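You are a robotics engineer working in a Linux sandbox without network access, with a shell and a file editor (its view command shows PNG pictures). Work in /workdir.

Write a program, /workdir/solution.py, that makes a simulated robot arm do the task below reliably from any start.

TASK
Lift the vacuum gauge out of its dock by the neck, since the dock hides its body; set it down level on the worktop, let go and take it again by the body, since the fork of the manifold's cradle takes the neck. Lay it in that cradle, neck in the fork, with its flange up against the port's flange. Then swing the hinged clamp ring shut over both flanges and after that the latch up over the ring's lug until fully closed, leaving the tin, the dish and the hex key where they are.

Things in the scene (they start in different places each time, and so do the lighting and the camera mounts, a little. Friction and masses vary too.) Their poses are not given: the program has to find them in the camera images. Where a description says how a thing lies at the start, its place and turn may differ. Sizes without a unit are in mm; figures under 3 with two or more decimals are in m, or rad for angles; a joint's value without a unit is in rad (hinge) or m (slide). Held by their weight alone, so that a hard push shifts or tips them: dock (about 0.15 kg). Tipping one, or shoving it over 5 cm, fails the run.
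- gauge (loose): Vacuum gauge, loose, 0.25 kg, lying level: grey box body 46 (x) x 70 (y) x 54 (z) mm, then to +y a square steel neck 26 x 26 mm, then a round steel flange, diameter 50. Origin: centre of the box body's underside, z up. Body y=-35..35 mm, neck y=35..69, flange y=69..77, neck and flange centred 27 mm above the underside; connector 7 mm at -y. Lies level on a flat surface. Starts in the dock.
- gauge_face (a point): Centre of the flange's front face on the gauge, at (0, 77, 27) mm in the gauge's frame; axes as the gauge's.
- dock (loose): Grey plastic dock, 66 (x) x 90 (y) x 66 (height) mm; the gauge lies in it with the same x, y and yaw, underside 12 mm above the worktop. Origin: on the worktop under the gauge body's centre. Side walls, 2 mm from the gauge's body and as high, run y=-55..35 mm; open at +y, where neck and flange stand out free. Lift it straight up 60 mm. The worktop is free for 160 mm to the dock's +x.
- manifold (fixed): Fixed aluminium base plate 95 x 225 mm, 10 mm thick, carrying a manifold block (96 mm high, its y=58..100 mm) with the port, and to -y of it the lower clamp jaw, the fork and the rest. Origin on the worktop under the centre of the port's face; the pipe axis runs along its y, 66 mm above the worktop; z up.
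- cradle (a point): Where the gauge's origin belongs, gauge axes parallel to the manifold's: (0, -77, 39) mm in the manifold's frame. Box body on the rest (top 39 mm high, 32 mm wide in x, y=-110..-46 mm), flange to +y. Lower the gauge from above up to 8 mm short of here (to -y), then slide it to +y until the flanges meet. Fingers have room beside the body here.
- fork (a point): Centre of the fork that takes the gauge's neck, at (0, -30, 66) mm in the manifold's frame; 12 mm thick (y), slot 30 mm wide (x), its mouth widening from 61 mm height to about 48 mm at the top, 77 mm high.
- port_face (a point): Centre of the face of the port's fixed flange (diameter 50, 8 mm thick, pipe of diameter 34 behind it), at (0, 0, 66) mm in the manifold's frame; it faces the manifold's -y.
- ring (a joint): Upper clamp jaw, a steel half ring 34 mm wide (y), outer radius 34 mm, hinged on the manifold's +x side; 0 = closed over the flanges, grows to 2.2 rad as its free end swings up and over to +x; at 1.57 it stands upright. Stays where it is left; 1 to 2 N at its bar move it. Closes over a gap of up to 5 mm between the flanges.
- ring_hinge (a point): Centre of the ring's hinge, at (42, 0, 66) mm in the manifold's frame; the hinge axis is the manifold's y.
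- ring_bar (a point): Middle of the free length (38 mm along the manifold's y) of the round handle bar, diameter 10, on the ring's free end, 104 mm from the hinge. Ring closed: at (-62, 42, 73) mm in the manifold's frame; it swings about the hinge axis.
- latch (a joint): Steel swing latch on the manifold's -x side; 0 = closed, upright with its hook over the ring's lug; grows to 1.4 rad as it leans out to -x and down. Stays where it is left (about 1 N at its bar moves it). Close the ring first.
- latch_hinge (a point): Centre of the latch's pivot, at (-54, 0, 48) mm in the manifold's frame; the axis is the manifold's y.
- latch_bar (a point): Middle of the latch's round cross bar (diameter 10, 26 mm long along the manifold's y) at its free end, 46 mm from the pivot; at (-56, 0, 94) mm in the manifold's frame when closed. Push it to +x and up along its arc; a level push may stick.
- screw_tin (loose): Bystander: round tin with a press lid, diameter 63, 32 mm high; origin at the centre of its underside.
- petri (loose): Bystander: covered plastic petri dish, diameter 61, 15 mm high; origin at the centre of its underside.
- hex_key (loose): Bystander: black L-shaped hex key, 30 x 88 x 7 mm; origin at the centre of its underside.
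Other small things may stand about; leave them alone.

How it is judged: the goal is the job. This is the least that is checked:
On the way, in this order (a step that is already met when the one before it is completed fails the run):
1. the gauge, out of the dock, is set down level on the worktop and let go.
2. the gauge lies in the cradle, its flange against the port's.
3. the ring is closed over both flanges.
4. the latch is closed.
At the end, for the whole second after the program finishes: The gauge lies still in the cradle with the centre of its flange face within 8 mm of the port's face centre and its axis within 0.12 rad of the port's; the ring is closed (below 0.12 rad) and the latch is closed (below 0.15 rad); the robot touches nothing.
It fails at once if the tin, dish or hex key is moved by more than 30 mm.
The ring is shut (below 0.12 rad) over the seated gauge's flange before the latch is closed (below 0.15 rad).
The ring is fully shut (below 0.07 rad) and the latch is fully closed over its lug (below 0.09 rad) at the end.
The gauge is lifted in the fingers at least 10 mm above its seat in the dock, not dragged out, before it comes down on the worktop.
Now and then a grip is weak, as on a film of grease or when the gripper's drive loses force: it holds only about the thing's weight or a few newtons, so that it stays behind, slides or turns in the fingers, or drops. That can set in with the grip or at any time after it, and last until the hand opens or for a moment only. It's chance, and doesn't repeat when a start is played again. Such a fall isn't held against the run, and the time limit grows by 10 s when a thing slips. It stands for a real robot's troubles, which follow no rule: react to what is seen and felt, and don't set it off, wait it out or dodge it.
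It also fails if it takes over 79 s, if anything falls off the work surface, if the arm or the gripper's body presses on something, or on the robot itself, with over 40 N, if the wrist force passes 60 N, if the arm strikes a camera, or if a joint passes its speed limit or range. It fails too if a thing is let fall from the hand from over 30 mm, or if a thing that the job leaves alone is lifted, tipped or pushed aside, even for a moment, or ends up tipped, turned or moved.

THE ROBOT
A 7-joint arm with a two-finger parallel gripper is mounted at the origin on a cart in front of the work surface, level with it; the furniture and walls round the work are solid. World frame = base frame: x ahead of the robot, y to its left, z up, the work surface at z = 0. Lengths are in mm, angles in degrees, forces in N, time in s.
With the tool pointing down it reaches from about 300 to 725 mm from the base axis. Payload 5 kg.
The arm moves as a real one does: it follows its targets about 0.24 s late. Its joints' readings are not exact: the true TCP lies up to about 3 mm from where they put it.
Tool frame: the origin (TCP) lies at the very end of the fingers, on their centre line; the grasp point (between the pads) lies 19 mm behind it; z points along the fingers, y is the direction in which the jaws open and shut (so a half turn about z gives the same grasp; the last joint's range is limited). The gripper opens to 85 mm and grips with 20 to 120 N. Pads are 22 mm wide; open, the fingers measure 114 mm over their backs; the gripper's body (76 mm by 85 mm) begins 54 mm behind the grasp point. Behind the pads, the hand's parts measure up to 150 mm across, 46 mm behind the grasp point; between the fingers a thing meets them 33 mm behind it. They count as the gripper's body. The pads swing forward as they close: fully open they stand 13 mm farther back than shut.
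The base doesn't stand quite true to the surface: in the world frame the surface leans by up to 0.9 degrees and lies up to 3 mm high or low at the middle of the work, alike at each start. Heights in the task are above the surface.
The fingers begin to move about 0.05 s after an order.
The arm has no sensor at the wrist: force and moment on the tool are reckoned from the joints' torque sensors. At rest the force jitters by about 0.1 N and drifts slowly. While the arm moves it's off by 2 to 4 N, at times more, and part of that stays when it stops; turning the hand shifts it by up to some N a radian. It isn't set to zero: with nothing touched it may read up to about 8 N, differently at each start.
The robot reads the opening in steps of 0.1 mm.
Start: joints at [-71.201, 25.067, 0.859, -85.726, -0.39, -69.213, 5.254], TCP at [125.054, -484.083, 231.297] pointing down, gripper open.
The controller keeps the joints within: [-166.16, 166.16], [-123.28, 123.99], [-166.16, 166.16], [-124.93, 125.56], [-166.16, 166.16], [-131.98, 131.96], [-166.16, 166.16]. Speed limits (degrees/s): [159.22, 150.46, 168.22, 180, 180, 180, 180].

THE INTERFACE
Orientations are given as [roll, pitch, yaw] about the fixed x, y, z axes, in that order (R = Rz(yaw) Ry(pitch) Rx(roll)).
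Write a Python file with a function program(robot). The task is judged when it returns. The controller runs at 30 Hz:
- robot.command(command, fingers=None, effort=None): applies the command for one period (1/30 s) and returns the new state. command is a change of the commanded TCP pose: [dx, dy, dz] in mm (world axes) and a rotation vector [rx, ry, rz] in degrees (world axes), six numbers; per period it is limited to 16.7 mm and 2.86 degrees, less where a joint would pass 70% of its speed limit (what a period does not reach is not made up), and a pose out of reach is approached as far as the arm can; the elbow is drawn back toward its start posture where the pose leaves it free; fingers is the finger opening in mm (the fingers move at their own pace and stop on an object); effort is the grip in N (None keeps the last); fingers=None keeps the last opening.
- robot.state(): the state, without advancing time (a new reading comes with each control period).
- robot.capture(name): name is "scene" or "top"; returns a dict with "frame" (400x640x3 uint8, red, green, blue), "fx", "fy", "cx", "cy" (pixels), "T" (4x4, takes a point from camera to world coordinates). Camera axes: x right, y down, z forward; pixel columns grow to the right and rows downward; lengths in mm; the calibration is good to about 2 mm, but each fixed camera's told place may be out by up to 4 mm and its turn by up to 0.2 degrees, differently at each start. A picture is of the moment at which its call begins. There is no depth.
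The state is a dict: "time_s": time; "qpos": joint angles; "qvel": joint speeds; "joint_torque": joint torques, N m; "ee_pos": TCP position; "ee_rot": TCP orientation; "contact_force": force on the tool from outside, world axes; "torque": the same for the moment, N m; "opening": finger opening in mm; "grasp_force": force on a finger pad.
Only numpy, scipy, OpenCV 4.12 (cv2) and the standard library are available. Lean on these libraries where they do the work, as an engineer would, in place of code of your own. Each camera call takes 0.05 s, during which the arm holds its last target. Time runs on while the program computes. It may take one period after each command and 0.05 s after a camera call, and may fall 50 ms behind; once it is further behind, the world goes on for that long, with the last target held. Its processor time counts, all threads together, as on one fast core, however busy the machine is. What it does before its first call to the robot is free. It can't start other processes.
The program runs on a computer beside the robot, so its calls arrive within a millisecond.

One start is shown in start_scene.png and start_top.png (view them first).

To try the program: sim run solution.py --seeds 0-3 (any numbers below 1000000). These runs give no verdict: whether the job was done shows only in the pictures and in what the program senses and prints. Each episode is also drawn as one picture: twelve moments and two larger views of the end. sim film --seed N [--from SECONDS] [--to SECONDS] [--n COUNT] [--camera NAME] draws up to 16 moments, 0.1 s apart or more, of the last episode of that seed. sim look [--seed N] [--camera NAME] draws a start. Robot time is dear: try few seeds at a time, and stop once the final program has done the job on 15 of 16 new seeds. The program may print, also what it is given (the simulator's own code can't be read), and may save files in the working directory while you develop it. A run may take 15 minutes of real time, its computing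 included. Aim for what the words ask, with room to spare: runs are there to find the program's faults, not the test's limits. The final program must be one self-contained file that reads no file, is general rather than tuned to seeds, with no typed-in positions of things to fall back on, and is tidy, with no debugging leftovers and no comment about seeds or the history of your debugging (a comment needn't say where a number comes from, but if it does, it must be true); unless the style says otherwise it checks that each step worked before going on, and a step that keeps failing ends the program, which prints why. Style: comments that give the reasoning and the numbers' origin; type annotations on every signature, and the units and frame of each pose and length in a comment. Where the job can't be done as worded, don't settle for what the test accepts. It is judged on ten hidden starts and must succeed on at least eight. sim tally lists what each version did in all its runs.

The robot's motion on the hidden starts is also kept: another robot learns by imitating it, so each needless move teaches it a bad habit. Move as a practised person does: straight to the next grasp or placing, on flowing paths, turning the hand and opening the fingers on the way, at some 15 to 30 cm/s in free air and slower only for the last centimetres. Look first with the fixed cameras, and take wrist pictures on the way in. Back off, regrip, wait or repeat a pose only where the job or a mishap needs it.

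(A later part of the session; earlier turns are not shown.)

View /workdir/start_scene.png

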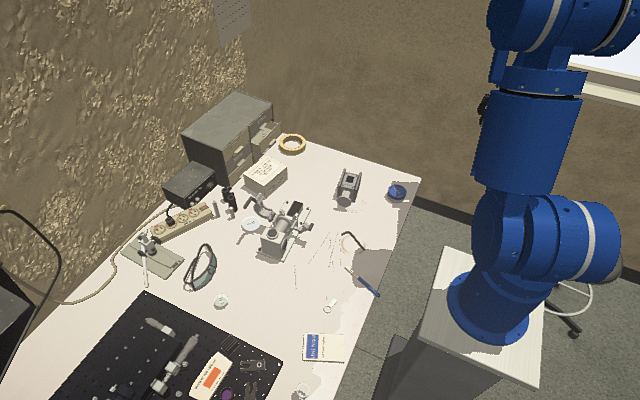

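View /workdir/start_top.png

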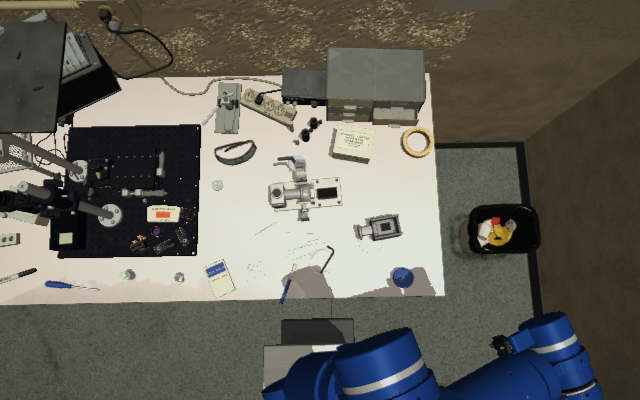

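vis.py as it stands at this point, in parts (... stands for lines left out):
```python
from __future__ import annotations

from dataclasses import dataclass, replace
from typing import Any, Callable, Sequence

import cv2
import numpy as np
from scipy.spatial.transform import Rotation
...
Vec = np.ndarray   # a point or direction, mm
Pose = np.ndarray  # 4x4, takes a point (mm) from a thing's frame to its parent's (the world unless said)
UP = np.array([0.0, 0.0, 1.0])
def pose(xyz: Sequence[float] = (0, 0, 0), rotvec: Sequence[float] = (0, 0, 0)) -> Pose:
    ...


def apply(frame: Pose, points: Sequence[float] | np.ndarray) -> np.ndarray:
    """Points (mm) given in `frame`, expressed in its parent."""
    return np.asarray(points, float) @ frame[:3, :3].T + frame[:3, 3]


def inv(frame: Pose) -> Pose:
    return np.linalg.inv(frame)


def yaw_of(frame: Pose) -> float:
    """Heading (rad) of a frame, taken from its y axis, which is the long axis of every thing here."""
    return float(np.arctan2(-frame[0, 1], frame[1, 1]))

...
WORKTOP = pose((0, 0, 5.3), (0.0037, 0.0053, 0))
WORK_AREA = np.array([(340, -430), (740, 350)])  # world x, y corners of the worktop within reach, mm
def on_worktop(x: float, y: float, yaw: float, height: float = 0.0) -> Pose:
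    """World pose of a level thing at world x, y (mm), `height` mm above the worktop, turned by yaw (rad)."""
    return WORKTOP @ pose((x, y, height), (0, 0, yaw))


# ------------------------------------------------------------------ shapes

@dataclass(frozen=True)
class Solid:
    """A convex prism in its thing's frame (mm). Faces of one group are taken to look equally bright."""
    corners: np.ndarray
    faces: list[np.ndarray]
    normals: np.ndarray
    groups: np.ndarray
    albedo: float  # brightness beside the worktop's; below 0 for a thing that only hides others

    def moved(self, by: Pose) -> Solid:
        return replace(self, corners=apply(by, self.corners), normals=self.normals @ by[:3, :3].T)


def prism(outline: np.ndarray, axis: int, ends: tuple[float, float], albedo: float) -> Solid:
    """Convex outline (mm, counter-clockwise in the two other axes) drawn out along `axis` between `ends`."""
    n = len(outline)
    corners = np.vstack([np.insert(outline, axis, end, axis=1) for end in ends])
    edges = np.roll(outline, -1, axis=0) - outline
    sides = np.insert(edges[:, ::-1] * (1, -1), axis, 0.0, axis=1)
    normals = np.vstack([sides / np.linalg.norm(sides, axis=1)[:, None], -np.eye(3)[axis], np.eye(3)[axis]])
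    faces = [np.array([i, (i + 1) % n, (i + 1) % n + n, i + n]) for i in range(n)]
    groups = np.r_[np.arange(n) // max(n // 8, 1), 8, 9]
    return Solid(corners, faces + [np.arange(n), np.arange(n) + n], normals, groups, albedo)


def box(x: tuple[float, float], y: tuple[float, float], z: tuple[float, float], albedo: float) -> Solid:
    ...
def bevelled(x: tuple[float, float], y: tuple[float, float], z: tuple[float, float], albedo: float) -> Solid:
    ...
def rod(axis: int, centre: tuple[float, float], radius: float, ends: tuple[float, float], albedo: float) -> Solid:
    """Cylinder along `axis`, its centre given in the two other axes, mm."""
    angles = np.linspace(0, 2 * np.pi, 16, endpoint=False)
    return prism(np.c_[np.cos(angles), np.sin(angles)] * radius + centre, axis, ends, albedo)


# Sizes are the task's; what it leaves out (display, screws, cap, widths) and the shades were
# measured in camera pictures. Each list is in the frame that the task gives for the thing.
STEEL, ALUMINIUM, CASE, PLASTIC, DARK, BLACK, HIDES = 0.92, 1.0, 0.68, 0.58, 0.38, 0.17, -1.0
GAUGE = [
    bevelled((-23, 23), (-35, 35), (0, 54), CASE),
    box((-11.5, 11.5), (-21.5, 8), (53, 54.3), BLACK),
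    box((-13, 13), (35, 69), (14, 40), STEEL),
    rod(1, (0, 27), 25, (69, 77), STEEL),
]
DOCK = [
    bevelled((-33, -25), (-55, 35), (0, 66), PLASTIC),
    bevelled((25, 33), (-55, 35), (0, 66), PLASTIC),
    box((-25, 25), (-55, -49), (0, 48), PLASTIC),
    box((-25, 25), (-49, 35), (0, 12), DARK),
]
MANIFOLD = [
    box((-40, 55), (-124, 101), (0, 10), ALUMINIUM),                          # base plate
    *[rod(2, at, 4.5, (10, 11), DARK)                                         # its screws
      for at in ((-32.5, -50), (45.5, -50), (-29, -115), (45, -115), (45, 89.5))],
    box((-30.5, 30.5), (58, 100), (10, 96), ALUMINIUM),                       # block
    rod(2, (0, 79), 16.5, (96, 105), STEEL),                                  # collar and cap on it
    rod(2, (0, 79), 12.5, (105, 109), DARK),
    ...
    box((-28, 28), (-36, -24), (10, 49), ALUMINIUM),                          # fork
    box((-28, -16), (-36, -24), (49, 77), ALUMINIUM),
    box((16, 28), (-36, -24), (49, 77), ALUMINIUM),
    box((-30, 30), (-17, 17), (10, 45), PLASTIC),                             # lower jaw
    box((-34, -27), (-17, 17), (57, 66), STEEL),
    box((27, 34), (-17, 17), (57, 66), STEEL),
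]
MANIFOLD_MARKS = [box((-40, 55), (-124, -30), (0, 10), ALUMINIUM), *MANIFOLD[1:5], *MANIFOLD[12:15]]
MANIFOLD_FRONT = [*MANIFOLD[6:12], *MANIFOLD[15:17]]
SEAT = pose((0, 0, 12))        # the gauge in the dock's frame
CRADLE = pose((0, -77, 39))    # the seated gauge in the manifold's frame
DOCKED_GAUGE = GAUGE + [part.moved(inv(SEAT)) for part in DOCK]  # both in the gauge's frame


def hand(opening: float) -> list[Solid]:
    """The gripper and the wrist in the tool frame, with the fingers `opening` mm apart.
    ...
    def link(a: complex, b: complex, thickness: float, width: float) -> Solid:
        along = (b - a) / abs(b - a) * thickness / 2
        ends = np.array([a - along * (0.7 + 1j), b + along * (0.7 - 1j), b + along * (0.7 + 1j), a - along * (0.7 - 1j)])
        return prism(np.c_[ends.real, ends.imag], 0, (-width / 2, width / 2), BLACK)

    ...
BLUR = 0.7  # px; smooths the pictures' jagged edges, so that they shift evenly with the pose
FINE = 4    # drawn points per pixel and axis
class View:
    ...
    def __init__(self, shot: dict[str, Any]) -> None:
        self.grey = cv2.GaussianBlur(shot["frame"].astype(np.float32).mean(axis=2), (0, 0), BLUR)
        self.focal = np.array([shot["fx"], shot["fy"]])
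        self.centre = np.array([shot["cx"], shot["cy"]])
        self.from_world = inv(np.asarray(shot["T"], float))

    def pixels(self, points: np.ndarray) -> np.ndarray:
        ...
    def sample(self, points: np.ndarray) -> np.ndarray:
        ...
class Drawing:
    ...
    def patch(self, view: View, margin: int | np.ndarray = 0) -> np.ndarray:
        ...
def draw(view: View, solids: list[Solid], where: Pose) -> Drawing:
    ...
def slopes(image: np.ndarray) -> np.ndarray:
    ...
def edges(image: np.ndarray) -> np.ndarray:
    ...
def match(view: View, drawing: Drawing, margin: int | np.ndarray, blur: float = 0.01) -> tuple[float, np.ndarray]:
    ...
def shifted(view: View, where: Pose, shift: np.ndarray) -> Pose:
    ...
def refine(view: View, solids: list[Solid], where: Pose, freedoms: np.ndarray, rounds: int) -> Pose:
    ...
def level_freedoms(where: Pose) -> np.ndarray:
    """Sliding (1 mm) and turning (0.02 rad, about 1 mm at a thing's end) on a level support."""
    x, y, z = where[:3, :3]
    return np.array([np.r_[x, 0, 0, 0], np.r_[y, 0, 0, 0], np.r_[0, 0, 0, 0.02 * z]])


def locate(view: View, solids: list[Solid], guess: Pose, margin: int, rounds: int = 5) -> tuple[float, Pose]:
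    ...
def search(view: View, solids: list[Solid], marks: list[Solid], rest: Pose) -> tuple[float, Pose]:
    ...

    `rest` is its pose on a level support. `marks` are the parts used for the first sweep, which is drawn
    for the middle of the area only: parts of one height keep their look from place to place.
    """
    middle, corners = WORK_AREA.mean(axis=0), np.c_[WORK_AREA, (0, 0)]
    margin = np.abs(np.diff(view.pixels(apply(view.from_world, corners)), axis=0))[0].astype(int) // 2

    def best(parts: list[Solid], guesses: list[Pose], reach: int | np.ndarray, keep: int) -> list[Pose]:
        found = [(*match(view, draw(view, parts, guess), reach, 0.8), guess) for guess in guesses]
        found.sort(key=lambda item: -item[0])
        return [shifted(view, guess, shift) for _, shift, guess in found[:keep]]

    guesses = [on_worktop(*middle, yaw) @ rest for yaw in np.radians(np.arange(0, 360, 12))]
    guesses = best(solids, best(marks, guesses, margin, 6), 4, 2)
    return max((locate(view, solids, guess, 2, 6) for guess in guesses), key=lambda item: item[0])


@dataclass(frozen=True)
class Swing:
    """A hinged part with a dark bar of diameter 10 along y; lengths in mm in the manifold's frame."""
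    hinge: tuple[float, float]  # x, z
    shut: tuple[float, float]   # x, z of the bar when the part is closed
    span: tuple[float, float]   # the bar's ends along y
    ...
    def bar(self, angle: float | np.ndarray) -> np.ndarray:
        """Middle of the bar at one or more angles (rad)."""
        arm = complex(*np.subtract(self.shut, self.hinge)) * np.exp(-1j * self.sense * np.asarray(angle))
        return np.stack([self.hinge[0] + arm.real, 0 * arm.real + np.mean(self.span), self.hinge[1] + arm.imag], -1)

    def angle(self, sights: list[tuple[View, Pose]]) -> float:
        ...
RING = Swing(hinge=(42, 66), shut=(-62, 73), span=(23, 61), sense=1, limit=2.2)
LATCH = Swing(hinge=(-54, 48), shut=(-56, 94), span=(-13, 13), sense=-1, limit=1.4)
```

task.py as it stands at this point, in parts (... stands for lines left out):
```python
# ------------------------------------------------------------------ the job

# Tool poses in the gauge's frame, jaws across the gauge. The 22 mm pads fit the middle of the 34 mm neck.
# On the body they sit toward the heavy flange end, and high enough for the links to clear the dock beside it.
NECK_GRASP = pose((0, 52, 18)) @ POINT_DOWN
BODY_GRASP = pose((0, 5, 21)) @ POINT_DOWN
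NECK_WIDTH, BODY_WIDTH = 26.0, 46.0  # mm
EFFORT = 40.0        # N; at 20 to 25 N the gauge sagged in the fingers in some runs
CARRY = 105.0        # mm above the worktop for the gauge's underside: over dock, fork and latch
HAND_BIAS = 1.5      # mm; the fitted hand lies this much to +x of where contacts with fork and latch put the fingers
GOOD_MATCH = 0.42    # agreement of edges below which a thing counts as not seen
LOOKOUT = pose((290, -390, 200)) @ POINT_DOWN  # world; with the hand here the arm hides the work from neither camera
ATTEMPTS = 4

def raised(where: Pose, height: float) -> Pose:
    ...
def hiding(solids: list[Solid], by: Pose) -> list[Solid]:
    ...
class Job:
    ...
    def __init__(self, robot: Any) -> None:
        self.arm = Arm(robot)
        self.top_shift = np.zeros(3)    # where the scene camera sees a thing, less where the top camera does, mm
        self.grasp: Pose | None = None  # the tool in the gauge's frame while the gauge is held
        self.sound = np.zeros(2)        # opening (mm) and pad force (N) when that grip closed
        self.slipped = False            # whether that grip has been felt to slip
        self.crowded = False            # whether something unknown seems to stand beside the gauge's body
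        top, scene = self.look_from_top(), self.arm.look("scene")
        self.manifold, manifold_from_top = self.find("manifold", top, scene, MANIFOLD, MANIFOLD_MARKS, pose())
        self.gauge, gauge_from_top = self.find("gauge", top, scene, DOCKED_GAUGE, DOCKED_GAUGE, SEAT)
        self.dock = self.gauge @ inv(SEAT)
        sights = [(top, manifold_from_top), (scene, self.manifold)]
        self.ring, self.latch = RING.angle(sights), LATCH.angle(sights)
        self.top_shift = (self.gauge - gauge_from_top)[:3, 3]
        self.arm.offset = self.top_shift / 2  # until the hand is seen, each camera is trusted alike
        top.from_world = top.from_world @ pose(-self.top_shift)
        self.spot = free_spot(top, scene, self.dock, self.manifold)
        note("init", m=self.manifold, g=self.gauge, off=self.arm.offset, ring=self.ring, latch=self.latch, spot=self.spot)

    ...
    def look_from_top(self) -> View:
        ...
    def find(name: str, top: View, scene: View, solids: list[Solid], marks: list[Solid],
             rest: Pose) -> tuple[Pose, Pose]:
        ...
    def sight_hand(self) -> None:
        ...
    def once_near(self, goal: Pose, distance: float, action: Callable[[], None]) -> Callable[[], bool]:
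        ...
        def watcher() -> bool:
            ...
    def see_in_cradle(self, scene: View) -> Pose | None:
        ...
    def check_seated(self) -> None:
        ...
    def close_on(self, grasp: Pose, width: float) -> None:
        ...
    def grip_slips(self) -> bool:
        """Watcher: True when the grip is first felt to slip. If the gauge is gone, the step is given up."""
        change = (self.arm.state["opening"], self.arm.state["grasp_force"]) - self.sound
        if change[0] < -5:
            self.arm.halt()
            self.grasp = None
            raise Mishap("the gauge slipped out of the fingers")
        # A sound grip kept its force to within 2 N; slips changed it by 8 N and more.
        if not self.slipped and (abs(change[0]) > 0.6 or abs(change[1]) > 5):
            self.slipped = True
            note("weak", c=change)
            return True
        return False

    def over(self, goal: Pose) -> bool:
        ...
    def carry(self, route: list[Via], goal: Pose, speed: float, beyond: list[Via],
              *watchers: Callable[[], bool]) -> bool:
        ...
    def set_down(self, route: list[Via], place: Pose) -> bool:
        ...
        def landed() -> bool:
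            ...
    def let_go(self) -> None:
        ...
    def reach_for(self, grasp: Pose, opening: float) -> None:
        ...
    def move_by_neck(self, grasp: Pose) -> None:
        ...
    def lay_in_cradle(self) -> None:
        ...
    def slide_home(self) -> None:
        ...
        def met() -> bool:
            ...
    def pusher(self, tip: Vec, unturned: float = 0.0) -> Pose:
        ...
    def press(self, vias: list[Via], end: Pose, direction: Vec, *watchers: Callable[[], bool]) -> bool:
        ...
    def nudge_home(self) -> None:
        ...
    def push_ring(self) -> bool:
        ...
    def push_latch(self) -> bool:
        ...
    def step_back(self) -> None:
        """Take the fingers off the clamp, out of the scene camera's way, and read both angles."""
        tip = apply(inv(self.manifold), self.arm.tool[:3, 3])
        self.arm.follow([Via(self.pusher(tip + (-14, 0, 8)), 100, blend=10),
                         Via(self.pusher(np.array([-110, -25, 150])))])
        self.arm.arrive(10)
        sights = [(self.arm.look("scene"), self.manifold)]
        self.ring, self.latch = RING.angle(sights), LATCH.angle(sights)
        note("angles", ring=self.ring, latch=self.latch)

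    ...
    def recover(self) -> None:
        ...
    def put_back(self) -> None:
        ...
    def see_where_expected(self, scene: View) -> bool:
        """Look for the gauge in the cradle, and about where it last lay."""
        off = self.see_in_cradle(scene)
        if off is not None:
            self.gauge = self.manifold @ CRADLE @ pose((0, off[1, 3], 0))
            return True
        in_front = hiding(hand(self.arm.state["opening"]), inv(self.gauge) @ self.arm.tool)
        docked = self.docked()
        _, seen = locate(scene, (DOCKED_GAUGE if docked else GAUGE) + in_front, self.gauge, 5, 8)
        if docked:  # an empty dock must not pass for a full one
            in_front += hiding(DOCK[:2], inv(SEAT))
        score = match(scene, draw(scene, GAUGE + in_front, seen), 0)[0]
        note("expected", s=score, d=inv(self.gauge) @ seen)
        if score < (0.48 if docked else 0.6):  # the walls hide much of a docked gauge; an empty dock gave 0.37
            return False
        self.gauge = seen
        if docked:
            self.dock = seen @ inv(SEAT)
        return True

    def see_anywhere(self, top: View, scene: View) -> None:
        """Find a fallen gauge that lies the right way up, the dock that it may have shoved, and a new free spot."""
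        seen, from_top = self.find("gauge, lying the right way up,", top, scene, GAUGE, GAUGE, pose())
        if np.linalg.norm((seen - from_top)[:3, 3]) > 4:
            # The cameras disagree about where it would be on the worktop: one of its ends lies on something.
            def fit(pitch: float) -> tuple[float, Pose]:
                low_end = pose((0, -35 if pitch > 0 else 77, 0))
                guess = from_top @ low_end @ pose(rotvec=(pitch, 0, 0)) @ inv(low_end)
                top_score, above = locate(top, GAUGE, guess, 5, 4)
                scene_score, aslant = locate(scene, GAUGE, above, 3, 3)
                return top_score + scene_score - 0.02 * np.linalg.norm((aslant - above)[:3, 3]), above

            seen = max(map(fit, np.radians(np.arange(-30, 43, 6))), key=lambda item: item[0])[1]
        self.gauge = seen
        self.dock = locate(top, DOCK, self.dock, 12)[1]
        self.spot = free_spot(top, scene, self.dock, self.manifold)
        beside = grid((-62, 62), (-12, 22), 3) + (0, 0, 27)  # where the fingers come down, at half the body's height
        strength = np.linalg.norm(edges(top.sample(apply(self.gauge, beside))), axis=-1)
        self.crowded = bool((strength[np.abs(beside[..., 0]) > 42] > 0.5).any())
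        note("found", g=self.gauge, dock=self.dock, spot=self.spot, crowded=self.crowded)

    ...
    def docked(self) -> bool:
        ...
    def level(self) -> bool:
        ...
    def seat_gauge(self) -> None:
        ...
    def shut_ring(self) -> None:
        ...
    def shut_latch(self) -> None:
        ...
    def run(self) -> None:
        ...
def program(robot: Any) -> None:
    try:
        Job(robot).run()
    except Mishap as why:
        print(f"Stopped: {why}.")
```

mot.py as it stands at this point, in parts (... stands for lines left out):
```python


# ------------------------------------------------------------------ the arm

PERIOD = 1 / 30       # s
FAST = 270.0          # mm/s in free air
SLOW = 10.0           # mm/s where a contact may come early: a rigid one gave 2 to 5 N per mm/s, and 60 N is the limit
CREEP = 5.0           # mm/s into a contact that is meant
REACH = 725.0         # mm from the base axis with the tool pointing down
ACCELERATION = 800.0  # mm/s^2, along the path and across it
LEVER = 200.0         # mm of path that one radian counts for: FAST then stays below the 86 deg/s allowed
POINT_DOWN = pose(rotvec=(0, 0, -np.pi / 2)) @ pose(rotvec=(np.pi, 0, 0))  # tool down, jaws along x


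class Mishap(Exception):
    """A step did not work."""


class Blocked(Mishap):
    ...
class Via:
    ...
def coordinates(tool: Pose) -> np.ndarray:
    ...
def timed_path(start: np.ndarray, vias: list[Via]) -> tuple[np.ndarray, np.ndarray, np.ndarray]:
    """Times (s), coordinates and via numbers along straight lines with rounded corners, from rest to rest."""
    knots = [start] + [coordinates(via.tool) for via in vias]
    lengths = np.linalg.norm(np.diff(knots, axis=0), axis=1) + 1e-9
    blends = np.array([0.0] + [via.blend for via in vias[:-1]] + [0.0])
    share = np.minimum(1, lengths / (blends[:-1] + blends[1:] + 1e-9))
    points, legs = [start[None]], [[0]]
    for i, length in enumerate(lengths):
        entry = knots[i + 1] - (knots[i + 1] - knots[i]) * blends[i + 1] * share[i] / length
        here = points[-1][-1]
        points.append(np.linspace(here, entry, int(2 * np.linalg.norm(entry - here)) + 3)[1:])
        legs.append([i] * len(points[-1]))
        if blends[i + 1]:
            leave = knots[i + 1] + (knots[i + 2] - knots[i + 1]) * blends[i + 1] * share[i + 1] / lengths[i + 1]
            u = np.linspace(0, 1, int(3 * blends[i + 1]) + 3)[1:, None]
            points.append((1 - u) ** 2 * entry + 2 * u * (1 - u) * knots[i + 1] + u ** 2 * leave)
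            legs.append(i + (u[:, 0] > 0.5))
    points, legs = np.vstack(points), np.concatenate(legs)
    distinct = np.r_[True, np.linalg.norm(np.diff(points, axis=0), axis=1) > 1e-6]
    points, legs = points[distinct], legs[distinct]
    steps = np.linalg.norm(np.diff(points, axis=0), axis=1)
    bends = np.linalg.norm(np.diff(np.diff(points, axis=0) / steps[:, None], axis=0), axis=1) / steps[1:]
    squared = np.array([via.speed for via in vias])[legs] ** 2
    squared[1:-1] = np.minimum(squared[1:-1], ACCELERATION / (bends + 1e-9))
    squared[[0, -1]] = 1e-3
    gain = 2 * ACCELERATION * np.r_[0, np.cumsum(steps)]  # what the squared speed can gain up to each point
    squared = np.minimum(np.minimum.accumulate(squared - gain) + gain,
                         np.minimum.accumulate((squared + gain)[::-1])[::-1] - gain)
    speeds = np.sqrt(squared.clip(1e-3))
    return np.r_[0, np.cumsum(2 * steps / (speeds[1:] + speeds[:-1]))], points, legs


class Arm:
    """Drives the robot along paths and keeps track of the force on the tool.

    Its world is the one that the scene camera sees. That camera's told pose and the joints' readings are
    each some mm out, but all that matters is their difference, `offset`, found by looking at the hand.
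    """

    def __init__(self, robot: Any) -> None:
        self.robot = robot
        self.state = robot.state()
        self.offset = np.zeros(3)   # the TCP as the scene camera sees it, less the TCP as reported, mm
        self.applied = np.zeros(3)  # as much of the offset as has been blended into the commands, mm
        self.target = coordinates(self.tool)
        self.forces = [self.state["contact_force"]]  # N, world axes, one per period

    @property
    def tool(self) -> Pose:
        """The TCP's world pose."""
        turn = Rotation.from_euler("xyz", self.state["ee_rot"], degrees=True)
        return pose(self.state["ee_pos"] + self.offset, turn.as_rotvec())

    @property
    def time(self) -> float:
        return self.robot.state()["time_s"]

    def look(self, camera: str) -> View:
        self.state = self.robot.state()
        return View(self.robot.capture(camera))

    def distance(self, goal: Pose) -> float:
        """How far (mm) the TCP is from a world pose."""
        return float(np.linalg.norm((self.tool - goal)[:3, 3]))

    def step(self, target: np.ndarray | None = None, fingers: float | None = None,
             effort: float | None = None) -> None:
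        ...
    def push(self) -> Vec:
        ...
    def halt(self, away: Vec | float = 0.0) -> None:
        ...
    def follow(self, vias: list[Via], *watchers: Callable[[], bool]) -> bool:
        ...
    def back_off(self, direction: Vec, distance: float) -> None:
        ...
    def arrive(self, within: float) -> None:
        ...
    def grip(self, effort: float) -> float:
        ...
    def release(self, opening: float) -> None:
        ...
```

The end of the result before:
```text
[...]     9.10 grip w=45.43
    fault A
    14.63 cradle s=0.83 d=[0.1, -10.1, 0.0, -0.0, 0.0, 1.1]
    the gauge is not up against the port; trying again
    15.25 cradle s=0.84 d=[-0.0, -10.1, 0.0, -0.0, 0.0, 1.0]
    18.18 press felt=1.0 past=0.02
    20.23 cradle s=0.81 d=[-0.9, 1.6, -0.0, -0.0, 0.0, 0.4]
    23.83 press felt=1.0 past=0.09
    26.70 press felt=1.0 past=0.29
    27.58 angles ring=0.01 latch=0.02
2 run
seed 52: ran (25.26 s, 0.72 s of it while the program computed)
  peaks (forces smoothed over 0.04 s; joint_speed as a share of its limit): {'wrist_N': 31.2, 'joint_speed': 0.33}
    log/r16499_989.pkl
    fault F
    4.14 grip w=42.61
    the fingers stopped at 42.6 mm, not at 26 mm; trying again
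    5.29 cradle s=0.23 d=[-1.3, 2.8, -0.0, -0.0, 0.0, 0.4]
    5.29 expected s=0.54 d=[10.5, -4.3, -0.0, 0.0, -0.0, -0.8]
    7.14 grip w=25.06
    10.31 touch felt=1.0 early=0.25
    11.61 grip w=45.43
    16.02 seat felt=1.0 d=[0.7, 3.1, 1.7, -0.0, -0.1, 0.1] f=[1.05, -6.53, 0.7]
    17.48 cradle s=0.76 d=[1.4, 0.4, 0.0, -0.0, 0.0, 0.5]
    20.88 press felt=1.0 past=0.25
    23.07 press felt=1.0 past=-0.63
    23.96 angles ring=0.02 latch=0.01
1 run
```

```bash
cd /workdir; python3 - <<'E'
def sub(f,a,b):
    s=open(f).read(); assert s.count(a)==1,(f,a,s.count(a)); open(f,'w').write(s.replace(a,b))
sub('vis.py','from __future__ import annotations\n','''"""Take the vacuum gauge from its dock, regrip it, seat it at the manifold's port, and shut ring and latch.

Things are found by drawing their known shapes and fitting the drawing to the fixed cameras' pictures.
The hand is found the same way as it comes in, which cancels the errors of camera and joints. The last
millimetres of each placing and push go by touch. When a step fails, the hand is emptied, the gauge is
looked for anew, and the job goes on from there.

Lengths are in mm, angles in rad, forces in N and times in s. A pose is in the world (the robot's base
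frame, z up) unless its comment names another frame; the things' own frames are those of the task.
"""
from __future__ import annotations
''')
sub('vis.py','''def inv(frame: Pose) -> Pose:
''','''def inv(frame: Pose) -> Pose:
    """The parent's pose in `frame`."""
''')
sub('vis.py','''    def moved(self, by: Pose) -> Solid:
''','''    def moved(self, by: Pose) -> Solid:
        """The same solid in another frame, in which its own frame has the pose `by`."""
''')
sub('vis.py','''    corners: np.ndarray
    faces: list[np.ndarray]
    normals: np.ndarray
    groups: np.ndarray
    albedo: float  # brightness''','''    corners: np.ndarray
    faces: list[np.ndarray]  # each face's corner numbers
    normals: np.ndarray      # each face's outward direction
    groups: np.ndarray       # each face's group, 0..9
    albedo: float            # brightness''')
sub('vis.py','''    edges = np.roll(outline, -1, axis=0) - outline
    sides = np.insert(edges[:, ::-1]''','''    steps = np.roll(outline, -1, axis=0) - outline
    sides = np.insert(steps[:, ::-1]''')
sub('vis.py','''MANIFOLD_MARKS = [''','''# The flat front of the plate, its screws and the fork: what a search sweeps the work area for.
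MANIFOLD_MARKS = [''')
sub('vis.py','''MANIFOLD_FRONT = [''','''MANIFOLD_FRONT = [''')
sub('vis.py','''        along = (b - a) / abs(b - a) * thickness / 2
        ends = np.array([a - along * (0.7 + 1j), b + along * (0.7 - 1j), b + along * (0.7 + 1j), a - along * (0.7 - 1j)])
''','''        """A bar between two pivots, reaching a little beyond each; mm."""
        half = (b - a) / abs(b - a) * thickness / 2
        ends = np.array([a - half * (0.7 + 1j), b + half * (0.7 - 1j), b + half * (0.7 + 1j), a - half * (0.7 - 1j)])
''')
E
python3 - <<'E'
import sys; sys.path.insert(0,'/workdir')
exec(open('/workdir/vis.py').read().replace('@dataclass(frozen=True)','@dataclass(frozen=True)'))
for i,s in enumerate(MANIFOLD): print(i,s.corners.min(0).round(),s.corners.max(0).round())
E
```

```text
Traceback (most recent call last):
  File "<stdin>", line 2, in <module>
  File "<string>", line 18, in <module>
  File "scipy/spatial/_ckdtree.pyx", line 11, in init scipy.spatial._ckdtree
  File "/workdir/nt.py", line 4, in <module>
    for e in load(sys.argv[1]):
                  ~~~~~~~~^^^
IndexError: list index out of range
```

```bash
cd /workdir; mv nt.py notes.py; rm -rf __pycache__; python3 - <<'E'
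def sub(f,a,b):
    s=open(f).read(); assert s.count(a)==1,(f,a,s.count(a)); open(f,'w').write(s.replace(a,b))
s=open('vis.py').read()
a=s.index('MANIFOLD = ['); b=s.index('SEAT = pose')
s=s[:a]+'''FRONT_SCREWS = [rod(2, at, 4.5, (10, 11), DARK) for at in ((-32.5, -50), (45.5, -50), (-29, -115), (45, -115))]
SUPPORTS = [
    box((-15, 15), (-109, -47), (10, 33), ALUMINIUM),   # rest
    box((-16, 16), (-110, -46), (33, 39), BLACK),       # its pad
    box((-28, 28), (-36, -24), (10, 49), ALUMINIUM),    # foot of the fork
]
TALL_PARTS = [  # those that can hide a gauge in the cradle
    box((-30.5, 30.5), (58, 100), (10, 96), ALUMINIUM), # block
    rod(2, (0, 79), 16.5, (96, 105), STEEL),            # collar and cap on it
    rod(2, (0, 79), 12.5, (105, 109), DARK),
    rod(0, (79, 66), 17.5, (-37, -30.5), DARK),         # blank on its side
    rod(1, (0, 66), 17, (8, 58), STEEL),                # pipe
    rod(1, (0, 66), 25, (0, 8), STEEL),                 # port flange
    box((-28, -16), (-36, -24), (49, 77), ALUMINIUM),   # prongs of the fork
    box((16, 28), (-36, -24), (49, 77), ALUMINIUM),
]
MANIFOLD = [
    box((-40, 55), (-124, 101), (0, 10), ALUMINIUM),    # base plate
    rod(2, (45, 89.5), 4.5, (10, 11), DARK),            # its rear screw
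    box((-30, 30), (-17, 17), (10, 45), PLASTIC),       # lower jaw
    box((-34, -27), (-17, 17), (57, 66), STEEL),
    box((27, 34), (-17, 17), (57, 66), STEEL),
    *FRONT_SCREWS, *SUPPORTS, *TALL_PARTS,
]
MANIFOLD_MARKS = [box((-40, 55), (-124, -30), (0, 10), ALUMINIUM), *FRONT_SCREWS, *SUPPORTS]  # its low front half
'''.replace('),   # ','),    # ').replace('BLACK),       # ','BLACK),        # ').replace('ALUMINIUM),    # foot','ALUMINIUM),     # foot').replace('ALUMINIUM), # block','ALUMINIUM),  # block')+s[b:]
import re
# align the comments of the manifold's lists
lines=s.split('\n'); i0=next(i for i,l in enumerate(lines) if l.startswith('SUPPORTS')); i1=next(i for i,l in enumerate(lines) if l.startswith('MANIFOLD_MARKS'))
for i in range(i0,i1):
    if lines[i].startswith('    ') and '#' in lines[i]:
        c,m=lines[i].split('#',1); lines[i]=c.rstrip().ljust(58)+'#'+m
s='\n'.join(lines)
s=s.replace('''    bevelled((-23, 23), (-35, 35), (0, 54), CASE),
    box((-11.5, 11.5), (-21.5, 8), (53, 54.3), BLACK),
    box((-13, 13), (35, 69), (14, 40), STEEL),
    rod(1, (0, 27), 25, (69, 77), STEEL),
''','''    bevelled((-23, 23), (-35, 35), (0, 54), CASE),        # body
    box((-11.5, 11.5), (-21.5, 8), (53, 54.3), BLACK),    # display
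    box((-13, 13), (35, 69), (14, 40), STEEL),            # neck
    rod(1, (0, 27), 25, (69, 77), STEEL),                 # flange
''').replace('''DOCK = [
    bevelled((-33, -25), (-55, 35), (0, 66), PLASTIC),
    bevelled((25, 33), (-55, 35), (0, 66), PLASTIC),
    box((-25, 25), (-55, -49), (0, 48), PLASTIC),
    box((-25, 25), (-49, 35), (0, 12), DARK),
''','''DOCK_WALLS = [bevelled(x, (-55, 35), (0, 66), PLASTIC) for x in ((-33, -25), (25, 33))]
DOCK = [
    *DOCK_WALLS,
    box((-25, 25), (-55, -49), (0, 48), PLASTIC),         # back
    box((-25, 25), (-49, 35), (0, 12), DARK),             # floor
''')
s=s.replace('''# measured in camera pictures. Each list is in the frame that the task gives for the thing.''','''# measured in camera pictures. Each list is in mm, in the frame that the task gives for the thing.''')
s=s.replace('''        self.focal = np.array([shot["fx"], shot["fy"]])
        self.centre = np.array([shot["cx"], shot["cy"]])
        self.from_world = inv(np.asarray(shot["T"], float))
''','''        self.focal = np.array([shot["fx"], shot["fy"]])      # px
        self.centre = np.array([shot["cx"], shot["cy"]])     # px
        self.from_world = inv(np.asarray(shot["T"], float))  # the world's pose in the camera's frame
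''')
s=s.replace('''        """Middle of the bar at one or more angles (rad)."""''','''        """Middle of the bar (mm, manifold's frame) at one or more angles (rad)."""''')
s=s.replace('''    """Sliding (1 mm) and turning (0.02 rad, about 1 mm at a thing's end) on a level support."""''','''    """Freedoms of a thing at world pose `where` on a level support: 1 mm slides and a turn of 0.02 rad."""''')
s=s.replace('''        def best(parts''','''        def best(parts''')
s=s.replace('''reach: int | np.ndarray, keep: int) -> list[Pose]:
''','''reach: int | np.ndarray, keep: int) -> list[Pose]:
        """The `keep` best of the guesses (world poses), each moved to its best match within `reach` pixels."""
''')
open('vis.py','w').write(s)
sub('task.py','MANIFOLD_FRONT','TALL_PARTS')
sub('task.py','DOCK[:2]','DOCK_WALLS')
sub('task.py','''EFFORT = 40.0        # N; at 20 to 25 N the gauge sagged in the fingers in some runs''','''EFFORT = 40.0        # N; held by the neck, the body hangs out to one side and only the pads' friction keeps it level''')
sub('task.py','''        # A sound grip kept its force to within 2 N; slips changed it by 8 N and more.''','''        # In free air a sound grip keeps its pad force to about 2 N, while a slip changes it by 7 N or more.''')
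sub('task.py','''an empty dock gave 0.37''','''an empty dock scores below 0.4''')
sub('task.py','''        self.dock = self.gauge @ inv(SEAT)
        sights''','''        self.dock = self.gauge @ inv(SEAT)  # these three are world poses; the gauge's is where it last lay
        sights''')
sub('task.py','''        self.ring, self.latch = RING.angle(sights), LATCH.angle(sights)
        self.top_shift''','''        self.ring, self.latch = RING.angle(sights), LATCH.angle(sights)  # rad, as last seen
        self.top_shift''')
sub('task.py','''        self.spot = free_spot(top, scene, self.dock, self.manifold)
        note("init"''','''        self.spot = free_spot(top, scene, self.dock, self.manifold)  # the gauge's world pose for the regrip
        note("init"''')
sub('task.py','''    try:
        Job(robot).run()
    except Mishap as why:
        print(f"Stopped: {why}.")''','''    """Do the job, and say how it ended."""
    try:
        job = Job(robot)
        job.run()
    except Mishap as why:
        print(f"Stopped: {why}.")
    else:
        print(f"Done: the gauge is seated; the ring is seen at {job.ring:.2f} rad, the latch at {job.latch:.2f} rad.")''')
sub('mot.py','''    def time(self) -> float:
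''','''    def time(self) -> float:
        """The robot's clock, s."""
''')
sub('mot.py','''    def look(self, camera: str) -> View:
''','''    def look(self, camera: str) -> View:
        """Take a picture, and read the state that goes with it."""
''')
sub('mot.py','''        self.target = coordinates(self.tool)
''','''        self.target = coordinates(self.tool)         # where the TCP is told to be
''')
sub('mot.py','''POINT_DOWN = pose(rotvec=(0, 0, -np.pi / 2)) @ pose(rotvec=(np.pi, 0, 0))  # tool down, jaws along x''','''POINT_DOWN = pose(rotvec=(0, 0, -np.pi / 2)) @ pose(rotvec=(np.pi, 0, 0))  # tool down, jaws along its parent's x''')
sub('mot.py','''a rigid one gave 2''','''a rigid one gives 2''')
E
cat > fin.sh <<'E'
cat vis.py mot.py spot2.py task.py | grep -v '^ *note(' > solution.py
E
sh fin.sh; awk 'length>120{print FILENAME": "FNR}' solution.py; python3 -m pyflakes solution.py 2>&1 | head; sed -n '/^# -* the job/,$p' solution.py
```

```text
solution.py:876:9: local variable 'felt' is assigned to but never used
# ------------------------------------------------------------------ the job

# Tool poses in the gauge's frame, jaws across the gauge. The 22 mm pads fit the middle of the 34 mm neck.
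# On the body they sit toward the heavy flange end, and high enough for the links to clear the dock beside it.
NECK_GRASP = pose((0, 52, 18)) @ POINT_DOWN
BODY_GRASP = pose((0, 5, 21)) @ POINT_DOWN
NECK_WIDTH, BODY_WIDTH = 26.0, 46.0  # mm
EFFORT = 40.0        # N; held by the neck, the body hangs out to one side and only the pads' friction keeps it level
CARRY = 105.0        # mm above the worktop for the gauge's underside: over dock, fork and latch
HAND_BIAS = 1.5      # mm; the fitted hand lies this much to +x of where contacts with fork and latch put the fingers
GOOD_MATCH = 0.42    # agreement of edges below which a thing counts as not seen
LOOKOUT = pose((290, -390, 200)) @ POINT_DOWN  # world; with the hand here the arm hides the work from neither camera
ATTEMPTS = 4


def raised(where: Pose, height: float) -> Pose:
    """A pose moved up by `height` mm in its parent frame."""
    return pose(height * UP) @ where


def hiding(solids: list[Solid], by: Pose) -> list[Solid]:
    """The solids moved into another thing's frame, to be drawn only as what hides that thing."""
    return [replace(solid.moved(by), albedo=HIDES) for solid in solids]


class Job:
    """The steps of the task, with what is known of the scene. Poses are in the world as the scene camera sees it."""

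    def __init__(self, robot: Any) -> None:
        self.arm = Arm(robot)
        self.top_shift = np.zeros(3)    # where the scene camera sees a thing, less where the top camera does, mm
        self.grasp: Pose | None = None  # the tool in the gauge's frame while the gauge is held
        self.sound = np.zeros(2)        # opening (mm) and pad force (N) when that grip closed
        self.slipped = False            # whether that grip has been felt to slip
        self.crowded = False            # whether something unknown seems to stand beside the gauge's body
        top, scene = self.look_from_top(), self.arm.look("scene")
        self.manifold, manifold_from_top = self.find("manifold", top, scene, MANIFOLD, MANIFOLD_MARKS, pose())
        self.gauge, gauge_from_top = self.find("gauge", top, scene, DOCKED_GAUGE, DOCKED_GAUGE, SEAT)
        self.dock = self.gauge @ inv(SEAT)  # these three are world poses; the gauge's is where it last lay
        sights = [(top, manifold_from_top), (scene, self.manifold)]
        self.ring, self.latch = RING.angle(sights), LATCH.angle(sights)  # rad, as last seen
        self.top_shift = (self.gauge - gauge_from_top)[:3, 3]
        self.arm.offset = self.top_shift / 2  # until the hand is seen, each camera is trusted alike
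        top.from_world = top.from_world @ pose(-self.top_shift)
        self.spot = free_spot(top, scene, self.dock, self.manifold)  # the gauge's world pose for the regrip

    # ---- looking

    def look_from_top(self) -> View:
        """A picture from the top camera, brought into line with the scene camera."""
        view = self.arm.look("top")
        view.from_world = view.from_world @ pose(-self.top_shift)
        return view

    @staticmethod
    def find(name: str, top: View, scene: View, solids: list[Solid], marks: list[Solid],
             rest: Pose) -> tuple[Pose, Pose]:
        """A level thing's world pose by the scene camera and by the top camera, which is the surer of its heading."""
        top_score, from_top = search(top, solids, marks, rest)
        scene_score, seen = locate(scene, solids, from_top, 6)
        if top_score + scene_score < 2 * GOOD_MATCH:
            raise Mishap(f"the {name} is not to be seen")
        return seen @ pose(rotvec=(0, 0, 0.65 * yaw_of(inv(seen) @ from_top))), from_top

    def sight_hand(self) -> None:
        """Measure the arm's offset in a picture of the hand. It changes by some 3 mm from dock to manifold."""
        arm = self.arm
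        view = arm.look("scene")
        solids = hand(arm.state["opening"])
        if self.grasp is not None:
            solids += [part.moved(inv(self.grasp)) for part in GAUGE]
        score, shift = match(view, draw(view, solids, arm.tool), 3)
        seen = shifted(view, arm.tool, shift)
        seen = refine(view, solids, seen, level_freedoms(seen)[:2], 3)
        if score > GOOD_MATCH:
            arm.offset = arm.offset + (seen - arm.tool)[:3, 3] - (HAND_BIAS, 0, 0)

    def once_near(self, goal: Pose, distance: float, action: Callable[[], None]) -> Callable[[], bool]:
        """A watcher that runs `action` in passing, when the TCP first comes within `distance` mm of `goal`."""
        pending = [action]

        def watcher() -> bool:
            if pending and self.arm.distance(goal) < distance:
                pending.pop()()
            return False
        return watcher

    def see_in_cradle(self, scene: View) -> Pose | None:
        """The gauge's pose relative to its seated pose, if it lies on the cradle's rest."""
        seated = self.manifold @ CRADLE
        solids = (GAUGE + hiding(TALL_PARTS, inv(CRADLE))
                  + hiding(hand(self.arm.state["opening"]), inv(seated) @ self.arm.tool))
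        score, seen = locate(scene, solids, seated, 3, 4)
        off = inv(seated) @ seen
        return off if score > 0.5 and abs(off[0, 3]) < 6 and abs(yaw_of(off)) < 0.15 else None

    def check_seated(self) -> None:
        """The flanges must meet: a gap of 3 mm is too much, as the picture is good to about 1 mm."""
        off = self.see_in_cradle(self.arm.look("scene"))
        if off is None or off[1, 3] < -2:
            self.arm.halt()
            raise Mishap("the gauge is not up against the port")

    # ---- holding the gauge

    def close_on(self, grasp: Pose, width: float) -> None:
        """Close the fingers, which have been sent to `grasp` on the gauge, and check that they stop at `width` mm."""
        arm = self.arm
        arm.arrive(3.5)
        opening = arm.grip(EFFORT)
        if abs(opening - width) > 2:
            arm.release(min(max(opening, width) + 18, 85))
            raise Mishap(f"the fingers stopped at {opening:.1f} mm, not at {width:.0f} mm")
        # The height at which the arm really stopped tells later just where the gauge will touch down.
        self.grasp = raised(grasp, (inv(self.gauge) @ arm.tool - grasp)[2, 3])
        self.sound, self.slipped = np.array([opening, arm.state["grasp_force"]]), False

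    def grip_slips(self) -> bool:
        """Watcher: True when the grip is first felt to slip. If the gauge is gone, the step is given up."""
        change = (self.arm.state["opening"], self.arm.state["grasp_force"]) - self.sound
        if change[0] < -5:
            self.arm.halt()
            self.grasp = None
            raise Mishap("the gauge slipped out of the fingers")
        # In free air a sound grip keeps its pad force to about 2 N, while a slip changes it by 7 N or more.
        if not self.slipped and (abs(change[0]) > 0.6 or abs(change[1]) > 5):
            self.slipped = True
            return True
        return False

    def over(self, goal: Pose) -> bool:
        """Whether the TCP is within 12 mm of being straight above a world pose."""
        return bool(np.linalg.norm((self.arm.tool - goal)[:2, 3]) < 12)

    def carry(self, route: list[Via], goal: Pose, speed: float, beyond: list[Via],
              *watchers: Callable[[], bool]) -> bool:
        """Take the gauge along `route`, down to the tool's world pose `goal`, and on through `beyond`.

        True if a watcher ended it. A gauge that has slipped may hang lower by up to the 32 mm that
        the pads overlap it, so it comes down slowly from that height.
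        """
        arm, slipped_before = self.arm, self.slipped
        slow_from = 32 if self.slipped else 7
        descent = [Via(raised(goal, slow_from + 9), speed), Via(raised(goal, slow_from), 35)]
        if not route:
            descent = [via for via in descent if via.tool[2, 3] < arm.target[2]]
        ended = arm.follow([*route, *descent, Via(goal, SLOW), *beyond], self.grip_slips, *watchers)
        if self.slipped == slipped_before:
            return ended
        arm.halt()
        if not self.over(goal):
            raise Mishap("the grip slipped")
        return self.carry([], goal, speed, beyond, *watchers)

    def set_down(self, route: list[Via], place: Pose) -> bool:
        """Set the gauge down at world pose `place` and let go; True if it touched just where it should."""
        arm = self.arm
        down = place @ self.grasp

        def landed() -> bool:
            # A gauge that hangs askew touches early and softly: go on until it has been pressed level.
            if arm.distance(down) < 2:
                return arm.push()[2] > 4
            return arm.distance(down) < 70 and arm.push()[2] > 2 and arm.forces[-1][2] > 20

        felt = self.carry(route, raised(down, 1.5), 170, [Via(raised(down, -5), CREEP)], landed)
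        early = (arm.tool - down)[2, 3]
        arm.halt(UP)
        self.let_go()
        self.gauge, self.crowded = place, False
        return felt and abs(early) < 2.5 and not self.slipped

    def let_go(self) -> None:
        """Open to 9 mm from each side of the body."""
        self.arm.release(BODY_WIDTH + 18)
        self.grasp = None

    # ---- the steps

    def reach_for(self, grasp: Pose, opening: float) -> None:
        """Come down on the gauge from above, fingers `opening` mm apart, correcting the aim on the way in."""
        goal = self.gauge @ grasp
        above = goal @ pose((0, 0, -125))
        if self.arm.distance(above) < 100:
            above[2, 3] = min(above[2, 3], self.arm.target[2])
        self.arm.follow([Via(above, blend=70, fingers=opening), Via(goal @ pose((0, 0, -25)), 200), Via(goal, 100)],
                        self.once_near(goal, 150, self.sight_hand))

    def move_by_neck(self, grasp: Pose) -> None:
        """Lift the gauge by its neck, straight up until it is clear of the dock, and set it down on the free spot."""
        # At the dock the fingers open wider than it is, so that a bad aim cannot land one on its wall.
        self.reach_for(grasp, 76 if self.docked() else NECK_WIDTH + 18)
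        self.close_on(grasp, NECK_WIDTH)
        route = [Via(raised(self.gauge @ self.grasp, 90), 160, blend=22),
                 Via(raised(self.spot @ self.grasp, 100), blend=32)]
        if not self.set_down(route, self.spot):
            raise Mishap("the gauge moved in the fingers")

    def lay_in_cradle(self) -> None:
        """Lower the gauge, held by its body, into the cradle: a little short of the port, and just off the rest."""
        arm = self.arm
        short = self.manifold @ CRADLE @ pose((0, -3.5, 1.5))
        # The way in is from -y, where nothing is higher than the fork. From beside the ring, go over that too.
        x, y, _ = apply(inv(self.manifold), self.gauge[:3, 3])
        height = CARRY if y < -120 or (x < -60 and y < 0) else 200
        over = raised(short, CARRY - 40)
        route = [Via(raised(self.gauge @ self.grasp, height), blend=55),
                 Via(raised(over @ pose((0, -45, 0)) @ self.grasp, height - CARRY), blend=40),
                 Via(raised(over @ self.grasp, -4), blend=22)]
        goal = short @ self.grasp
        sight = self.once_near(route[1].tool, 55, self.sight_hand)
        if self.carry(route, goal, 70, [], sight, lambda: arm.distance(goal) < 52 and arm.push()[2] > 6):
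            early = (arm.tool - goal)[2, 3]
            arm.back_off(UP, 1.5)
            if early > 6:
                raise Mishap(f"the gauge caught {early:.0f} mm above the cradle")

    def slide_home(self) -> None:
        """Slide the held gauge along the cradle until its flange is felt to meet the port's, and let go."""
        arm, axes = self.arm, self.manifold[:3, :3]
        free = np.median(arm.forces[-5:], axis=0)
        home = self.manifold @ CRADLE @ pose((0, 8, 0)) @ self.grasp
        home[2, 3] = arm.target[2]

        def met() -> bool:
            force = (arm.forces[-1] - free) @ axes
            return -force[1] > 5 + 0.4 * (abs(force[0]) + abs(force[2]))  # more than rubbing can explain

        felt = arm.follow([Via(home, 8)], met)
        arm.halt(-0.5 * axes[:, 1])
        self.let_go()

    def pusher(self, tip: Vec, unturned: float = 0.0) -> Pose:
        """World pose of the tool with its shut fingertips at `tip` (manifold's frame, mm).

        The jaws lie along the bars, `unturned` rad short of that on the way there; the fingers then show
        a flat side 11 mm from the TCP and a flat end 22 mm wide. Near the limit of reach the hand leans
        outward, which brings the wrist, about 330 mm up, nearer to the base.
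        """
        place = self.manifold @ pose(tip)
        lean = max(0.0, (np.linalg.norm(place[:2, 3]) - (REACH - 35)) / 330)
        return place @ pose(rotvec=(0, -lean, 0)) @ pose(rotvec=(0, 0, np.pi / 2 - unturned)) @ POINT_DOWN

    def press(self, vias: list[Via], end: Pose, direction: Vec, *watchers: Callable[[], bool]) -> bool:
        """Follow the vias, then creep on past `end`; True if the part's stop is felt, at most 2.5 mm short of it.

        `end` is the tool's world pose with the part at its stop; `direction` is in the manifold's frame.
        """
        arm, along = self.arm, self.manifold[:3, :3] @ direction
        vias = [*vias, Via(pose(-4 * along) @ end, 35), Via(pose(7 * along) @ end, 6)]
        try:
            felt = arm.follow(vias, lambda: arm.distance(end) < 9 and -arm.push() @ along > 4.5, *watchers)
        except Blocked as why:
            print(why)
            return False
        past = (arm.tool - end)[:3, 3] @ along
        arm.halt(-2 * along)
        return felt and past > -2.5

    def nudge_home(self) -> None:
        """Push a gauge that lies short in the cradle up to the port, with the shut fingers on its connector.

        The cradle leaves it too little play for a new grip. The connector ends 42 mm behind the gauge's
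        origin, and the fingers' side is 11 mm from the TCP.
        """
        tip = pose((0, -42 - 11, 16)) @ POINT_DOWN
        behind = self.gauge @ pose((0, -7, 0)) @ tip
        vias = [Via(raised(behind, 80), blend=30, fingers=0), Via(behind, 120, blend=4)]
        self.press(vias, self.manifold @ CRADLE @ tip, np.array([0, 1.0, 0]))  # checked on the way to the ring
        clear = self.gauge @ pose((0, -12, 0)) @ tip
        self.arm.follow([Via(clear, 100, blend=6), Via(raised(clear, 40))])

    def push_ring(self) -> bool:
        """Sweep the ring's bar over the top with the fingers' side, then ride it down with their ends.

        A pinch would tie the stiff arm to the bar's arc; a push leaves the bar free to slide.
        """
        bar, lie = RING.bar(self.ring), (0, 0, 5)  # the fingertips lie on the bar 5 mm above its axis
        clear = RING.hinge[1] + 126                # over the upright ring, whose bar's top is 109 mm above the hinge
        passing = self.pusher(np.array([bar[0], -45, clear]), 0.7)
        vias = [Via(raised(self.arm.tool, 62), blend=25), Via(passing, blend=50, fingers=0)]
        if self.ring > 0.85:
            vias += [Via(self.pusher(np.array([bar[0] + 35, bar[1], clear]), 0.1), blend=30),
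                     Via(self.pusher(bar + (30, 0, -12 - 14 * max(self.ring - 1.5, 0))), 160, blend=10),
                     Via(self.pusher(RING.bar(min(self.ring, 1.5)) + (16, 0, -11)), 120, blend=10)]
        else:
            vias += [Via(self.pusher(bar + (0, 0, 60)), blend=30)]
        # The bar is kept toward the leading edge at first, where it cannot escape behind the fingers.
        vias += [Via(self.pusher(RING.bar(angle) + lie + (6 * angle, 0, 0)), 130, blend=12)
                 for angle in np.linspace(np.clip(self.ring, 0.3, 0.85), 0.15, 6)]
        return self.press(vias, self.pusher(RING.bar(0) + lie), -UP, self.once_near(passing, 35, self.check_seated))

    def push_latch(self) -> bool:
        """Get behind the latch's bar and push it along its arc with the fingers' side.

        The wider the latch stands open, the lower the fingers start. They then rise about twice as fast as
        the bar, so that friction lifts it where a flatter push would jam. The pads' length limits the depth.
        """
        stroke = [LATCH.bar(angle) + (-16, 0, -min(7 + 22 * angle ** 2, 30))
                  for angle in np.linspace(max(self.latch, 0.3), 0.2, 6)]
        behind = stroke[0] + (-11, 0, -6)
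        vias = [Via(self.pusher(RING.bar(0) + (-6, 0, 18)), 100, blend=8),
                Via(self.pusher(np.array([behind[0] - 4, 38, 88])), blend=20), Via(self.pusher(behind), 150, blend=6),
                *[Via(self.pusher(tip), 60, blend=4) for tip in stroke]]
        return self.press(vias, self.pusher(LATCH.bar(0) + (-16, 0, -7)), np.array([1.0, 0, 0]))

    def step_back(self) -> None:
        """Take the fingers off the clamp, out of the scene camera's way, and read both angles."""
        tip = apply(inv(self.manifold), self.arm.tool[:3, 3])
        self.arm.follow([Via(self.pusher(tip + (-14, 0, 8)), 100, blend=10),
                         Via(self.pusher(np.array([-110, -25, 150])))])
        self.arm.arrive(10)
        sights = [(self.arm.look("scene"), self.manifold)]
        self.ring, self.latch = RING.angle(sights), LATCH.angle(sights)

    # ---- mishaps

    def recover(self) -> None:
        """Empty the hand, rise, and find where the gauge lies now."""
        arm = self.arm
        try:
            if self.grasp is not None:
                self.put_back()
        except Mishap as why:
            if self.grasp is not None:
                raise
            print(f"{why}; looking for it")
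        arm.follow([Via(raised(arm.tool, max(150 - arm.tool[2, 3], 1)), fingers=BODY_WIDTH + 18)])
        arm.arrive(10)
        if self.see_where_expected(arm.look("scene")):
            return
        arm.follow([Via(raised(arm.tool, max(200 - arm.tool[2, 3], 1)), blend=25), Via(LOOKOUT)])
        arm.arrive(30)
        top, scene = self.look_from_top(), arm.look("scene")
        if not self.see_where_expected(scene):
            self.see_anywhere(top, scene)

    def put_back(self) -> None:
        """Set the held gauge down where it came from if it has hardly left, or else on the free spot."""
        arm, taken_at = self.arm, self.gauge @ self.grasp
        self.slipped = True  # whatever went wrong, its place in the fingers is in doubt
        if self.level() and self.over(taken_at) and arm.distance(taken_at) < (40 if self.docked() else CARRY + 10):
            self.set_down([], self.gauge)
        else:
            above = raised(self.spot @ self.grasp, CARRY)
            up = raised(arm.tool, max(above[2, 3] - arm.tool[2, 3], 0))
            self.set_down([Via(up, 120, blend=15), Via(above, blend=40)], self.spot)

    def see_where_expected(self, scene: View) -> bool:
        """Look for the gauge in the cradle, and about where it last lay."""
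        off = self.see_in_cradle(scene)
        if off is not None:
            self.gauge = self.manifold @ CRADLE @ pose((0, off[1, 3], 0))
            return True
        in_front = hiding(hand(self.arm.state["opening"]), inv(self.gauge) @ self.arm.tool)
        docked = self.docked()
        _, seen = locate(scene, (DOCKED_GAUGE if docked else GAUGE) + in_front, self.gauge, 5, 8)
        if docked:  # an empty dock must not pass for a full one
            in_front += hiding(DOCK_WALLS, inv(SEAT))
        score = match(scene, draw(scene, GAUGE + in_front, seen), 0)[0]
        if score < (0.48 if docked else 0.6):  # the walls hide much of a docked gauge; an empty dock scores below 0.4
            return False
        self.gauge = seen
        if docked:
            self.dock = seen @ inv(SEAT)
        return True

    def see_anywhere(self, top: View, scene: View) -> None:
        """Find a fallen gauge that lies the right way up, the dock that it may have shoved, and a new free spot."""
        seen, from_top = self.find("gauge, lying the right way up,", top, scene, GAUGE, GAUGE, pose())
        if np.linalg.norm((seen - from_top)[:3, 3]) > 4:
            # The cameras disagree about where it would be on the worktop: one of its ends lies on something.
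            def fit(pitch: float) -> tuple[float, Pose]:
                low_end = pose((0, -35 if pitch > 0 else 77, 0))
                guess = from_top @ low_end @ pose(rotvec=(pitch, 0, 0)) @ inv(low_end)
                top_score, above = locate(top, GAUGE, guess, 5, 4)
                scene_score, aslant = locate(scene, GAUGE, above, 3, 3)
                return top_score + scene_score - 0.02 * np.linalg.norm((aslant - above)[:3, 3]), above

            seen = max(map(fit, np.radians(np.arange(-30, 43, 6))), key=lambda item: item[0])[1]
        self.gauge = seen
        self.dock = locate(top, DOCK, self.dock, 12)[1]
        self.spot = free_spot(top, scene, self.dock, self.manifold)
        beside = grid((-62, 62), (-12, 22), 3) + (0, 0, 27)  # where the fingers come down, at half the body's height
        strength = np.linalg.norm(edges(top.sample(apply(self.gauge, beside))), axis=-1)
        self.crowded = bool((strength[np.abs(beside[..., 0]) > 42] > 0.5).any())

    # ---- all of it

    def docked(self) -> bool:
        """Whether the gauge last lay in the dock."""
        return bool(np.linalg.norm((self.gauge - self.dock @ SEAT)[:3, 3]) < 20)

    def level(self) -> bool:
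        """Whether the gauge last lay within 4 degrees of level."""
        return bool(self.gauge[2, 2] > np.cos(np.radians(4)))

    def seat_gauge(self) -> None:
        """Bring the gauge from wherever it lies to the port."""
        if np.linalg.norm((self.gauge - self.manifold @ CRADLE)[:3, 3]) < 20:
            self.nudge_home()
            return
        # A fallen gauge may point where the last joint cannot follow; half a turn gives the same grasp.
        turn = pose(rotvec=(0, 0, np.pi if yaw_of(self.gauge) < -1 else 0))
        body = BODY_GRASP @ turn
        beside = apply(self.gauge, grid((-50, 50), (-10, 20), 5))  # where the fingers go for the body
        if self.level() and not self.crowded and not taken(beside, self.dock, self.manifold).any():
            self.reach_for(body, BODY_WIDTH + 18)
        else:
            self.move_by_neck(NECK_GRASP @ turn)
            self.arm.follow([Via(self.gauge @ body, 150)])  # the opened fingers pass back along the gauge
        self.close_on(body, BODY_WIDTH)
        self.lay_in_cradle()
        self.slide_home()

    def shut_ring(self) -> None:
        """Close the ring; if its stop is not felt, see where it stands and push once more."""
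        for _ in range(2):
            if self.push_ring():
                return
            self.step_back()
        raise Mishap("the ring does not shut")

    def shut_latch(self) -> None:
        """Close the latch and step back; if its stop is not felt or it is seen open, push once more."""
        for _ in range(2):
            felt = self.push_latch()
            self.step_back()
            if felt and self.latch < 0.2:
                return
        raise Mishap("the latch does not shut")

    def run(self) -> None:
        """Do the job, starting over from what the cameras show when a step fails."""
        for attempt in range(1, ATTEMPTS + 1):
            try:
                self.seat_gauge()
                self.shut_ring()
                break
            except Mishap as why:
                if attempt == ATTEMPTS:
                    raise
                print(f"{why}; trying again")
                self.recover()
        self.shut_latch()


def program(robot: Any) -> None:
    """Do the job, and say how it ended."""
    try:
        job = Job(robot)
        job.run()
    except Mishap as why:
        print(f"Stopped: {why}.")
    else:
        print(f"Done: the gauge is seated; the ring is seen at {job.ring:.2f} rad, the latch at {job.latch:.2f} rad.")
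```

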